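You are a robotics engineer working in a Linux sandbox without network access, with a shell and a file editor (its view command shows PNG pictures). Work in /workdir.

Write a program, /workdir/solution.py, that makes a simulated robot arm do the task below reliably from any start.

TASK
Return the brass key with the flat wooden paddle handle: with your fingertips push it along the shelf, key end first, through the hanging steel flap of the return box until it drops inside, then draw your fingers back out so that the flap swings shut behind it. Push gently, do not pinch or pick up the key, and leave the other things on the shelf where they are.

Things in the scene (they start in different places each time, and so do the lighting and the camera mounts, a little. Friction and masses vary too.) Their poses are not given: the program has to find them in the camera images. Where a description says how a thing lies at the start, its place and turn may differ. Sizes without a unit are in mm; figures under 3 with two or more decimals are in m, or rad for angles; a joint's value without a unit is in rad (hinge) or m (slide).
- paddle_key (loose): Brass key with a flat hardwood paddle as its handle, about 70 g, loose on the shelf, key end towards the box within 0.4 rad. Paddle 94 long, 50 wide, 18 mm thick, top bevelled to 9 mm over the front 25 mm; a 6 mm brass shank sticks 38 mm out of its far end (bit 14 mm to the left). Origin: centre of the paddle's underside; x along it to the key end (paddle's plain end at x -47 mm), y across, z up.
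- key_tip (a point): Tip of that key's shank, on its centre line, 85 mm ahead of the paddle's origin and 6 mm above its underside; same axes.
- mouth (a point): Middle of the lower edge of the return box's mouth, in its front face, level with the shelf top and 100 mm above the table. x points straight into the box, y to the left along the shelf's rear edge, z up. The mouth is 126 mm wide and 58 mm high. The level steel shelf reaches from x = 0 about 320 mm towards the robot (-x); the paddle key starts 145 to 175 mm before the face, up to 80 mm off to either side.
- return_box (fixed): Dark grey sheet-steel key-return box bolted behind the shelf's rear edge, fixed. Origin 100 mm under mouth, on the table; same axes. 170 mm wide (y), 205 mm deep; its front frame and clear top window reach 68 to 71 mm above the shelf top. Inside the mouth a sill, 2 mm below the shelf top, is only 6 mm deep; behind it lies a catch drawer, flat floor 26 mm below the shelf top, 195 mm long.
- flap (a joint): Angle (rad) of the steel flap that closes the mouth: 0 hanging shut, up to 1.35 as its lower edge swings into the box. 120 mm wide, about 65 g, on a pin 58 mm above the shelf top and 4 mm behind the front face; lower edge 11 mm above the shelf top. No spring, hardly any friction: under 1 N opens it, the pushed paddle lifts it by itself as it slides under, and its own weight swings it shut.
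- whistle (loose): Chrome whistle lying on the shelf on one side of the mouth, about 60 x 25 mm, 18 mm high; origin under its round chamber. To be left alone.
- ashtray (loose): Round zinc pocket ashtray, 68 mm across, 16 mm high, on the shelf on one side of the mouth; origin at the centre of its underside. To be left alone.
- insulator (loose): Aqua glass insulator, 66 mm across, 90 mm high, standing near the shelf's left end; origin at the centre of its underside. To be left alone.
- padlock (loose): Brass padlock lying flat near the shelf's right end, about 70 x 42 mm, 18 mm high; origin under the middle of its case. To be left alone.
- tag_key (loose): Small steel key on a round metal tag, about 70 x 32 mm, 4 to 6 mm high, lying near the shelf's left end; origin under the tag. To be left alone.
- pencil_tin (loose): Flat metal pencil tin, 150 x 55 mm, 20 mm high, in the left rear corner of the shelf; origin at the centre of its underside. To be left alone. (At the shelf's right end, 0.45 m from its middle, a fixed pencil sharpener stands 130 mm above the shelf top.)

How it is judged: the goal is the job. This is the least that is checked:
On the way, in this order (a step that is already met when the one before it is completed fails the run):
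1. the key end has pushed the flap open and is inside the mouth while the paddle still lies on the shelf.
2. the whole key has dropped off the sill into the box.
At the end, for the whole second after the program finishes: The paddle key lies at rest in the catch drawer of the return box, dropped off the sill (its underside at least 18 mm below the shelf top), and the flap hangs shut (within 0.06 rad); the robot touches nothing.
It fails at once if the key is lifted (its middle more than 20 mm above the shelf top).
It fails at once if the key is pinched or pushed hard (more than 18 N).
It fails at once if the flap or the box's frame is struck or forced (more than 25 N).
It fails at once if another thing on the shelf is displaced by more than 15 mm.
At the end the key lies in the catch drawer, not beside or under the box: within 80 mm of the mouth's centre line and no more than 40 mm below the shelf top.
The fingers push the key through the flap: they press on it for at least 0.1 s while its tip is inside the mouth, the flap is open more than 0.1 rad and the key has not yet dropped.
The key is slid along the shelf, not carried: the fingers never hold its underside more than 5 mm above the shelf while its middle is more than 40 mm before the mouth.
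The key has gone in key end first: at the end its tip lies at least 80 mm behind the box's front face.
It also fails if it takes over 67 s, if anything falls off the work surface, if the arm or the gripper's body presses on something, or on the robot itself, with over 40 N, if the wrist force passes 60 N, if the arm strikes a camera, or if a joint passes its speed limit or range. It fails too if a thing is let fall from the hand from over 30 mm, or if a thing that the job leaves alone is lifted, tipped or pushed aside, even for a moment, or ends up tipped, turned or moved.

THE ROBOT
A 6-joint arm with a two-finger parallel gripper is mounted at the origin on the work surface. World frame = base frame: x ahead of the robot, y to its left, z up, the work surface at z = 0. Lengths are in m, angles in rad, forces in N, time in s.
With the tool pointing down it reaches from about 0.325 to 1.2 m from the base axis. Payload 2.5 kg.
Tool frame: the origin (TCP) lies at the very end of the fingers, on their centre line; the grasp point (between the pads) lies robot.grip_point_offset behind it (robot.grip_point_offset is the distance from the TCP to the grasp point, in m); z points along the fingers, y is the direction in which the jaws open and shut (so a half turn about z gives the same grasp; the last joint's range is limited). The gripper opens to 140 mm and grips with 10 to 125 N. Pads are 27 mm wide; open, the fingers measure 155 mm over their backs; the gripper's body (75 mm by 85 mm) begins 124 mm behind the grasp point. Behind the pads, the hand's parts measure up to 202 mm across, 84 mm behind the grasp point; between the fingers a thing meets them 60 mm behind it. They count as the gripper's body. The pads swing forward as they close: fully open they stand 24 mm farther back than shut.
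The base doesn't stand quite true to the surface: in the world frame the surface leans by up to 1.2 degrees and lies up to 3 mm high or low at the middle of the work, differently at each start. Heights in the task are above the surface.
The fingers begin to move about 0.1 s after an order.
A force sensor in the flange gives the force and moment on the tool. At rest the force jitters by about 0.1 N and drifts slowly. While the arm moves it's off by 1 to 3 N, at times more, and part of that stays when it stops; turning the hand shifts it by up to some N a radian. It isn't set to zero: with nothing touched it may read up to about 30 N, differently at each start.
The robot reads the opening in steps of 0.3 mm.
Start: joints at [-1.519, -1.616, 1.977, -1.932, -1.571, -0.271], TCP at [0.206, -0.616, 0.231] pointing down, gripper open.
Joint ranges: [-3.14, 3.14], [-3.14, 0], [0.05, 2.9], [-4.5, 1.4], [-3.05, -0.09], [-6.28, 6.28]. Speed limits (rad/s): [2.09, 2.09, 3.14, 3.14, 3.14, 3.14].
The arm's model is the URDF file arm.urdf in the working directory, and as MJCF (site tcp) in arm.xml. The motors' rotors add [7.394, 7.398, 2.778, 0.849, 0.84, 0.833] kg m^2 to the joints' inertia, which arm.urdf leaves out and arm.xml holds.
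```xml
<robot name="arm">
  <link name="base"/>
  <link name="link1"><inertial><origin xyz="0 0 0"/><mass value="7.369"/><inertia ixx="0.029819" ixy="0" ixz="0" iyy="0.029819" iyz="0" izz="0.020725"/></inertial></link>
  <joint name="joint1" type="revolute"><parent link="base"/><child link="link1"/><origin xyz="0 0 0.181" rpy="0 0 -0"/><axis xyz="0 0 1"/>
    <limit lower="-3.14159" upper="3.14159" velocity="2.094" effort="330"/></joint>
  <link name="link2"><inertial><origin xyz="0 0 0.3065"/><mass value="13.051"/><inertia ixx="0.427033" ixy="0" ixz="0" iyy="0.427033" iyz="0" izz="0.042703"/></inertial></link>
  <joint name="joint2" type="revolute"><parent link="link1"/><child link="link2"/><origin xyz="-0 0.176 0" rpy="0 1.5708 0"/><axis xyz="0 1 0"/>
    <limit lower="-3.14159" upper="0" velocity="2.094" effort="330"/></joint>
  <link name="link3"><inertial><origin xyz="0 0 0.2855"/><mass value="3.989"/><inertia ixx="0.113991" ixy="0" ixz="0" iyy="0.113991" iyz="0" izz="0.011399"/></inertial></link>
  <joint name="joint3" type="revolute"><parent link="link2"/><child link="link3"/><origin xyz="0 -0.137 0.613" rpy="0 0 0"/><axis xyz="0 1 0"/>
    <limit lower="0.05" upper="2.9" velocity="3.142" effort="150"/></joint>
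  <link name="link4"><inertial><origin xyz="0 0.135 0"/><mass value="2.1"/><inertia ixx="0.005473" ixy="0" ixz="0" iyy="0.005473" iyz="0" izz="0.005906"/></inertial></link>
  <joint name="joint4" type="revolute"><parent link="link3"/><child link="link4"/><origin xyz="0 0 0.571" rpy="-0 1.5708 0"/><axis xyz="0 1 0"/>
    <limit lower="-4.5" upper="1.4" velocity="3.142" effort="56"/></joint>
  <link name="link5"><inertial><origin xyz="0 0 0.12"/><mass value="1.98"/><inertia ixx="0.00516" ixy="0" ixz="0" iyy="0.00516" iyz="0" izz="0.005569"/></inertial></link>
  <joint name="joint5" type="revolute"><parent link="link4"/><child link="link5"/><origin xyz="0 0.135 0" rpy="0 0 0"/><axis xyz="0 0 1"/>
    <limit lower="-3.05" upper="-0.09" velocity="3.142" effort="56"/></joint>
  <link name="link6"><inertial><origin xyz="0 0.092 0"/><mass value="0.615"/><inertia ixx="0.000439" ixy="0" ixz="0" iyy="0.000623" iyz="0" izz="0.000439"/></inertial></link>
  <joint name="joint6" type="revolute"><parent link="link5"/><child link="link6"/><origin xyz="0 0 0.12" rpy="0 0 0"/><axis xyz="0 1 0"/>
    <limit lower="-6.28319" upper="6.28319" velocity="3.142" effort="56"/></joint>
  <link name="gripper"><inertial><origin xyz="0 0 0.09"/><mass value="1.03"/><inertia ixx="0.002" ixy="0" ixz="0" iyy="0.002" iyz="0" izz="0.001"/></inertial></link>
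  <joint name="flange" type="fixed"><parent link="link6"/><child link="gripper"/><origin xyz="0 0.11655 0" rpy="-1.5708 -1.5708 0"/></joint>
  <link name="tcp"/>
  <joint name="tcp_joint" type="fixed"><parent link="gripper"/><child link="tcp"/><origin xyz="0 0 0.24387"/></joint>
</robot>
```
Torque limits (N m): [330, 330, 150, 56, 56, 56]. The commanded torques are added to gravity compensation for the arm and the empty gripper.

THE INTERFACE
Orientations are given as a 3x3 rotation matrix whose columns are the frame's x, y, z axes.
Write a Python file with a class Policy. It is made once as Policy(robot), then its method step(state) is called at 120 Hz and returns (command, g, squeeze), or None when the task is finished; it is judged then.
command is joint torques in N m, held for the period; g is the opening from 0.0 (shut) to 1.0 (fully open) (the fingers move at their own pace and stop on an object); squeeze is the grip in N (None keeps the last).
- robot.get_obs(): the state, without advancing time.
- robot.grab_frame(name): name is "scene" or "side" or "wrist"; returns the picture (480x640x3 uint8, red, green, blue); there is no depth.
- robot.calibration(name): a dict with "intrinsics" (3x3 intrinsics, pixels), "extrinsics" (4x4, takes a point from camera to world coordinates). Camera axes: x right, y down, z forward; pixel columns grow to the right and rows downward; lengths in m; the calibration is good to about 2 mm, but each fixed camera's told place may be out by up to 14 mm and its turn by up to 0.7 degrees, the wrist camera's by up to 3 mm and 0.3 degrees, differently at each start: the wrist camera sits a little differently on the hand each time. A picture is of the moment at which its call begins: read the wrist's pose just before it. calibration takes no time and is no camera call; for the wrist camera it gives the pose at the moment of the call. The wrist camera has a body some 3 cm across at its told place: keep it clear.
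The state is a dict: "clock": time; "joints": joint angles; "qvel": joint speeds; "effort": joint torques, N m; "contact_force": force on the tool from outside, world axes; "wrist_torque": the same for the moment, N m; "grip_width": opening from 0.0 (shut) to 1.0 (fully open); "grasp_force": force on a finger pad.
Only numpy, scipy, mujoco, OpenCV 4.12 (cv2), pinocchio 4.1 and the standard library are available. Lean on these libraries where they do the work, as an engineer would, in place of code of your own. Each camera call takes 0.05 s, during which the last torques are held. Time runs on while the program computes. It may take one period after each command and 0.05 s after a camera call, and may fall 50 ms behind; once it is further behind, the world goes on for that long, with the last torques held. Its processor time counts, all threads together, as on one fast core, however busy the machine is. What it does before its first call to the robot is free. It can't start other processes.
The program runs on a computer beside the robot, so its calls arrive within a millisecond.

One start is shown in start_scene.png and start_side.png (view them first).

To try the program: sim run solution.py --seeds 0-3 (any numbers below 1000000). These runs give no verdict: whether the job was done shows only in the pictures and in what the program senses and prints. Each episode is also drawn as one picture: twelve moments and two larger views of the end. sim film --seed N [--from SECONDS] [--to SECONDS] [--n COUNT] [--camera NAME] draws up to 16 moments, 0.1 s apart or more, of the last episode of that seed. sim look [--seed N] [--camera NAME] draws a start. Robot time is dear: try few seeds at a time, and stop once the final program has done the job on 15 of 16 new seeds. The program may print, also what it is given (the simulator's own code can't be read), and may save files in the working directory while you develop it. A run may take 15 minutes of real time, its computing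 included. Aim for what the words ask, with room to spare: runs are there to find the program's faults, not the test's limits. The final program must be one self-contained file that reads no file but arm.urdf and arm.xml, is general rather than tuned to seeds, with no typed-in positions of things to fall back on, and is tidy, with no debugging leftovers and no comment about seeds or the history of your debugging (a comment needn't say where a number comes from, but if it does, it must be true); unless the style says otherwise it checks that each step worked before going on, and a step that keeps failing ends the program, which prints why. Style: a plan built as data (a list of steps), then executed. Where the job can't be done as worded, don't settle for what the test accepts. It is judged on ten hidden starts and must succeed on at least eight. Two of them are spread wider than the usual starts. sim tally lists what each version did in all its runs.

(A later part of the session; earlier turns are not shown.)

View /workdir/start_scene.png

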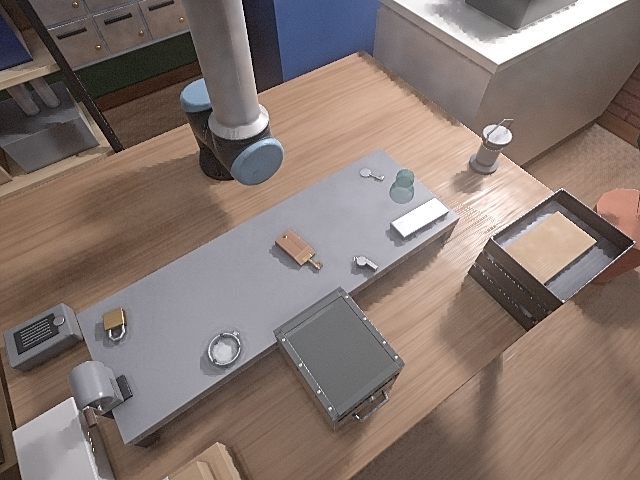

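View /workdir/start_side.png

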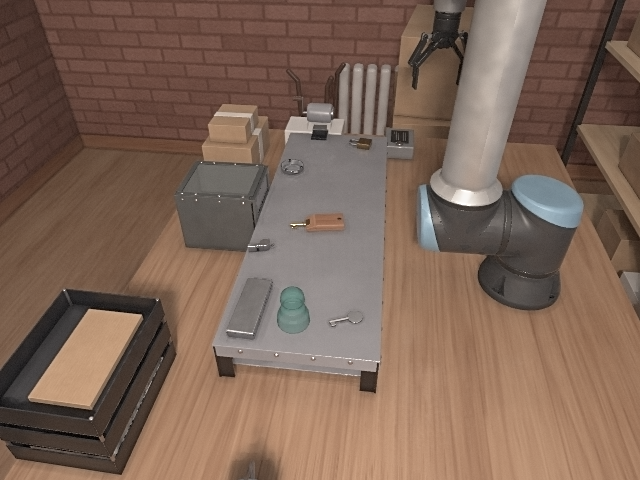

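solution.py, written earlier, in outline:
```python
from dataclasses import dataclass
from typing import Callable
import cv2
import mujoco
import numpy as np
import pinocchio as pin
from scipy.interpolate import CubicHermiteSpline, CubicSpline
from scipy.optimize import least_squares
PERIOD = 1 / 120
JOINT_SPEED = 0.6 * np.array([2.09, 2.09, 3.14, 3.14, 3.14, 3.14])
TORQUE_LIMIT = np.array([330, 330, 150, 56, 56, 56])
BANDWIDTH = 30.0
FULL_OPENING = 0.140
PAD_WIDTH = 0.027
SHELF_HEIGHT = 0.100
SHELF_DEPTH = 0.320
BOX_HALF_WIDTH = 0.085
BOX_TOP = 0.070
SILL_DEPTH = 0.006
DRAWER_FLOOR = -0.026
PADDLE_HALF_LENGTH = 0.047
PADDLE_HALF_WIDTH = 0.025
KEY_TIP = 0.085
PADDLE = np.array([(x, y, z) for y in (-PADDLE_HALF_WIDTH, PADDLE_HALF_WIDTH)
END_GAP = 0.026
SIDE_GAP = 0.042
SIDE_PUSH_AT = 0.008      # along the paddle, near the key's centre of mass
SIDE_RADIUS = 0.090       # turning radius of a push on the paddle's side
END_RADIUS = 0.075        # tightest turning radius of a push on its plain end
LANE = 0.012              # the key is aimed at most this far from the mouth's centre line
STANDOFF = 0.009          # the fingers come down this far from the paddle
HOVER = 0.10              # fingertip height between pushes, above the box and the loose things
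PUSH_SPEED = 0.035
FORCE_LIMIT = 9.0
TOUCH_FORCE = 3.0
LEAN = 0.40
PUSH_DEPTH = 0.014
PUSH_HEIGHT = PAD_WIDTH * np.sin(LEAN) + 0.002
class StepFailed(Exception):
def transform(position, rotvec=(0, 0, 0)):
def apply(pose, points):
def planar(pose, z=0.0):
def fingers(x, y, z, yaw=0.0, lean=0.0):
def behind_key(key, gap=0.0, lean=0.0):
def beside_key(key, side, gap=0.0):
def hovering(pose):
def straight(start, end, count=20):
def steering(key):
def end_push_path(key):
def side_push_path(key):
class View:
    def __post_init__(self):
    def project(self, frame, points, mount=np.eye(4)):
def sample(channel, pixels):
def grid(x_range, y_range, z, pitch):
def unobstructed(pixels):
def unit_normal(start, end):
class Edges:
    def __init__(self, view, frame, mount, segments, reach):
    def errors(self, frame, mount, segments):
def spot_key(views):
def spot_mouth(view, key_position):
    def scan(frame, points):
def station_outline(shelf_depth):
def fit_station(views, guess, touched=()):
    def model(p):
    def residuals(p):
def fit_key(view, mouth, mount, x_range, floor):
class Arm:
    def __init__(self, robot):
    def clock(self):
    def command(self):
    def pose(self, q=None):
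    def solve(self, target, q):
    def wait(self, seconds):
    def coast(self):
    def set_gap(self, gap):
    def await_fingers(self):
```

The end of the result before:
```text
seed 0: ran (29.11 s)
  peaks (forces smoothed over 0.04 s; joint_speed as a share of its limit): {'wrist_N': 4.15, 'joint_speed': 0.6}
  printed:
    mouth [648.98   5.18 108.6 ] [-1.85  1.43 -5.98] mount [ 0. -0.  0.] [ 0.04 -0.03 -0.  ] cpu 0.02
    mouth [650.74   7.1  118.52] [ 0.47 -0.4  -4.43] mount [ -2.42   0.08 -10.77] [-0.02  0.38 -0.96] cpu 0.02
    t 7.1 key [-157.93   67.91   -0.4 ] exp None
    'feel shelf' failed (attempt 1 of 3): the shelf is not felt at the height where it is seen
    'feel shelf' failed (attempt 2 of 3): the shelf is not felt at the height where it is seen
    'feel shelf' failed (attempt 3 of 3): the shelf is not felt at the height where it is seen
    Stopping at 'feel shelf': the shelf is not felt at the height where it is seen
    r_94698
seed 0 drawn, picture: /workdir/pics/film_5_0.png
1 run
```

```bash
cd /workdir; cat > dev/ov.py <<'E'
import sys;sys.path.insert(0,'/workdir')
from solution import *
import pickle
np.set_printoptions(precision=1,suppress=True,linewidth=200)
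R=pickle.load(open('dev/%s.pkl'%sys.argv[1],'rb'));V=[View(*v[:3]) for v in R['views']]
o=[]
for v in V[2:5]:
    im=cv2.resize(v.image,None,fx=1.5,fy=1.5);S=station_outline(.32)
    e=Edges(v,R['mouth'],R['mount'],S,12);er=e.errors(R['mouth'],R['mount'],S)
    for a,b in v.project(R['mouth'],S,R['mount']):cv2.line(im,tuple((a*1.5).astype(int)),tuple((b*1.5).astype(int)),(0,0,255))
    for p in e.pixels:cv2.circle(im,tuple((p*1.5+.5).astype(int)),1,(0,255,0),-1)
    for i in range(5):print(i,er[e.index==i][::2])
    o.append(im)
cv2.imwrite('/tmp/a.png',np.vstack([np.hstack(o[:2]),np.hstack([o[2],o[2]*0])])[...,::-1])
E
python3 dev/ov.py r_94698
```

View /tmp/a.png

```text
0 [ 0.   0.3  0.   0.5  0.   0.5 -0.   0.5 -1.3 -0.2  0.2  0.  -0.2 -0.  -0.2]
1 [-0.2 -0.   0.  -0.   0.3  0.2  0.  -0.3 -0.5  0.  -0.3 -0.2 -0.3  0.  -0.  -0.2 -0.   0.   0.2  0.3  0.2  0.5  0.5  0.2  0.8]
2 []
3 [-0.3 -0.3 -0.8  0.  -0.5 -0.5 -0.5 -0.2 -0.5 -0.2 -0.3  0.  -0.   0.  -0.5 -0.5 -0.2 -0.3 -0.2 -0.  -0.2 -0.   0.   0.2  0.3]
4 [ 0.8 -0.   0.2  0.5  0.3 -0.3 -0.3  0.  -0.8 -0.8 -0.8 -0.7 -1.5 -1.3 -1.2 -1.3 -1.8 -1.  -1.5 -1.5 -1.5 -1.5 -1.5 -2. ]
0 [-0.5 -0.2 -0.   0.  -0.3 -0.5 -0.8 -0.5 -0.3 -0.2  0.5]
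1 [-0.5 -0.5 -0.5 -0.5 -0.3 -0.3 -0.3]
2 [0.8 0.8 0.5 0.5 0.8 0.8 1.  0.5 1. ]
3 [1.8 1.5 1.5]
4 [ 0.8  0.3 -0.5  0.3  0.5  0.8  0.  -0.5  0.8  0.3  0.5  0.8  0.2  0.5  0.  -0.8  0.5  0.2  0.5  0.   0.3  0.5  0.  -0.8 -0.3]
0 [0.5 1.5 1.  1.  1.3]
1 []
2 [0.5 1.  0.8 1.2 0.8 1.2 1.  1.5 1.5]
3 [ 0.  -0.5 -0.  -0.5  0.  -0.2  0.  -0.2  0.2 -0.2  0.3  0.  -0.5  0.  -0.2]
4 []
```

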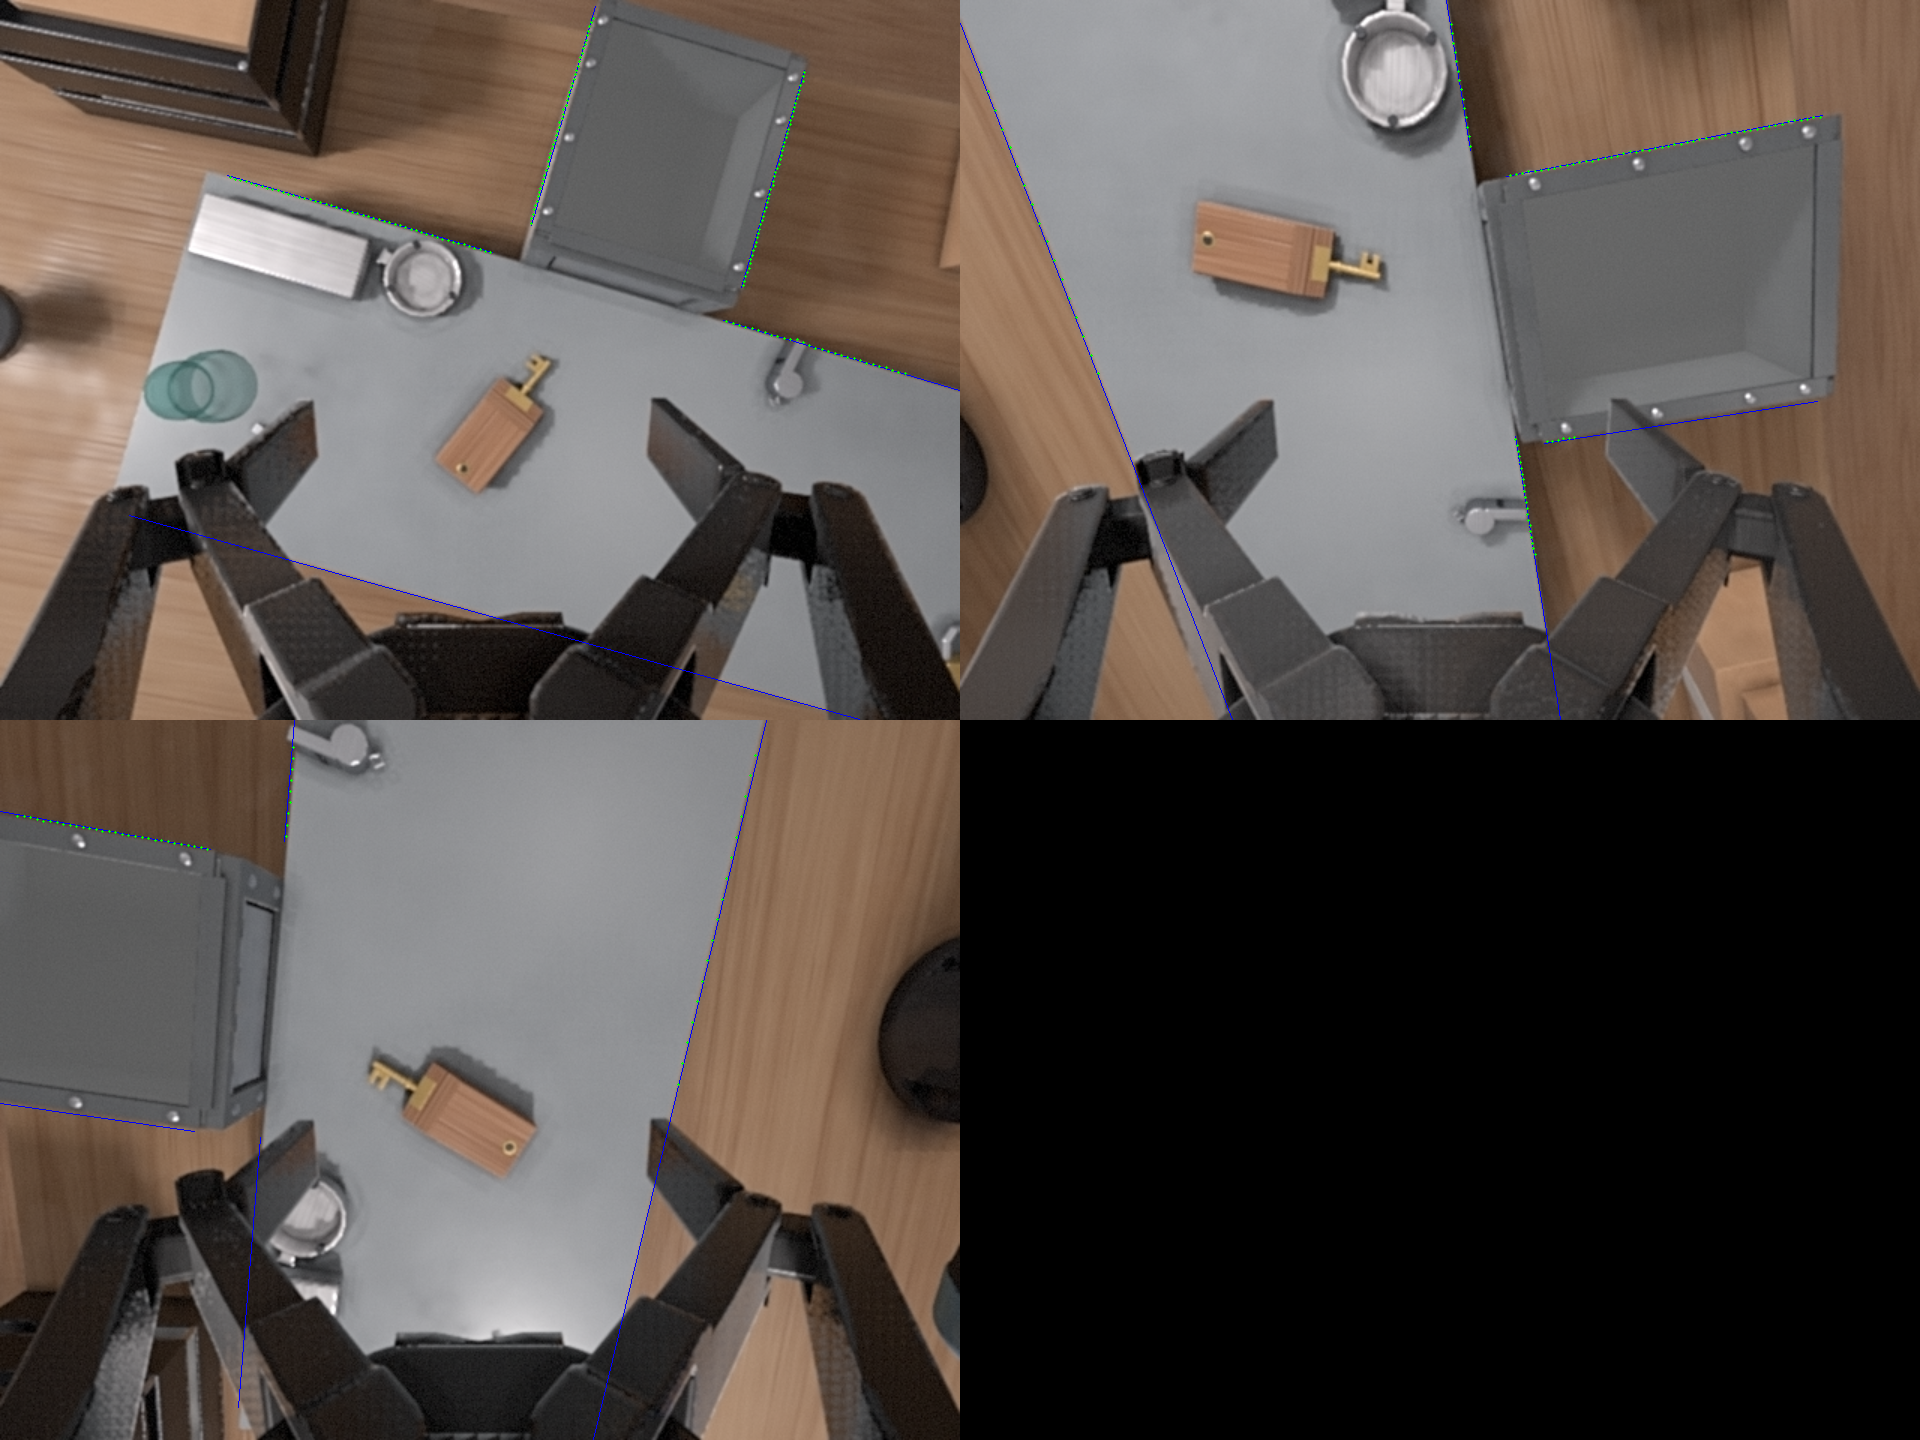

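```bash
cd /workdir; cat > dev/ba.py <<'E'
import sys;sys.path.insert(0,'/workdir')
from solution import *
import pickle
np.set_printoptions(precision=2,suppress=True,linewidth=200)
R=pickle.load(open('dev/r_94698.pkl','rb'));V=[View(*v[:3]) for v in R['views'][2:5]]
fr,_=pickle.load(open('dev/v_94698.pkl','rb'));V+=[View(x[1],x[2]['intrinsics'],x[2]['extrinsics']) for x in fr if x[0]=='wrist']
E=[Edges(v,R['mouth'],R['mount'],station_outline(.32),6) for v in V]
for e in E:
    y=(np.linalg.inv(R['mouth'])@e.view.camera)[1,3]
    k=~((e.index==4)&(y>.075));e.index=e.index[k];e.pixels=e.pixels[k]
def res(p,sig,split=False):
    m=R['mouth']@transform(p[:3],p[3:6]);c=transform(p[6:9],p[9:12]);S=station_outline(.32+p[12])
    S[3,:,1]-=p[13];S[4,:,1]+=p[13];S[3:,:,2]+=p[14];o=[]
    for e in E:
        K=e.view.intrinsics;x=(e.pixels-K[:2,2]-p[17:19]*K[0,0])/K[0,0];x=x*(1+p[15]+p[16]*(x**2).sum(1,keepdims=True))
        en=e.view.project(m,S,c)[e.index];o.append(((x*K[0,0]+K[:2,2]-en[:,0])*unit_normal(en[:,0],en[:,1])).sum(1)+p[19]*1e3)
    r=np.concatenate(o)
    if split:return m,r
    return np.r_[r/(1+r*r)**.25,p[6:]/sig]
for name,ex in dict(none=[0]*7,box=[5,2,0,0,0,0,0],bias=[0,0,0,0,0,0,1],f=[0,0,50,0,0,0,0],fk=[0,0,50,100,0,0,0],boxk=[5,2,0,100,0,0,0],all=[5,2,50,100,10,10,1]).items():
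    sig=np.maximum(np.r_[2,2,2,3,3,3,20,ex]*1e-3,1e-7)
    p=least_squares(res,np.zeros(20),args=(sig,),x_scale='jac').x;m,r=res(p,sig,1)
    print(name,m[:3,3]*1e3,np.degrees(pin.log3(m[:3,:3])),p[6:12]*1e3,p[12:]*1e3,np.abs(r).mean())
L=np.array(R['log']);print(L[:,6].min())
E
python3 dev/ba.py
```

```text
none [650.45   4.53 101.65] [ 0.56  0.18 -5.54] [-1.27 -1.38  2.83 -0.24  2.04  2.16] [-0.57  0.    0.   -0.    0.   -0.   -0.    0.  ] 0.2430643080531797
box [650.59   4.47 100.98] [ 0.57  0.37 -5.56] [-1.26 -1.32  1.96 -0.36  2.05  2.6 ] [-0.19  0.14  1.49 -0.    0.   -0.   -0.   -0.  ] 0.2310860044163543
bias [650.28   4.48 101.54] [ 0.55  0.22 -5.56] [-1.33 -1.29  2.4   0.08  2.22  2.56] [-0.84  0.    0.    0.    0.   -0.   -0.    0.23] 0.23995658454682048
f [650.43   4.53 101.64] [ 0.56  0.16 -5.54] [-1.34 -1.31  2.38 -0.03  2.2   2.18] [-0.59  0.    0.   -1.49  0.   -0.   -0.    0.  ] 0.2436075111724397
fk [650.44   4.47 101.37] [ 0.62  0.08 -5.53] [-1.26 -1.22  2.54  0.15  2.24  2.24] [-0.05  0.    0.   -2.97  3.63 -0.    0.    0.  ] 0.23704416202056053
boxk [650.58   4.46 100.95] [ 0.59  0.33 -5.55] [-1.22 -1.32  2.23 -0.36  2.01  2.56] [-0.05  0.11  1.42 -0.    1.12 -0.    0.   -0.  ] 0.23058748732957626
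all [651.17   4.4  100.86] [ 0.64  0.29 -5.54] [-1.36 -1.45  0.47 -0.28  1.61  2.4 ] [ 1.19  0.68  1.18 -6.16  2.1  -0.9  -0.4  -0.53] 0.229887074546067
0.1216546310955747
```

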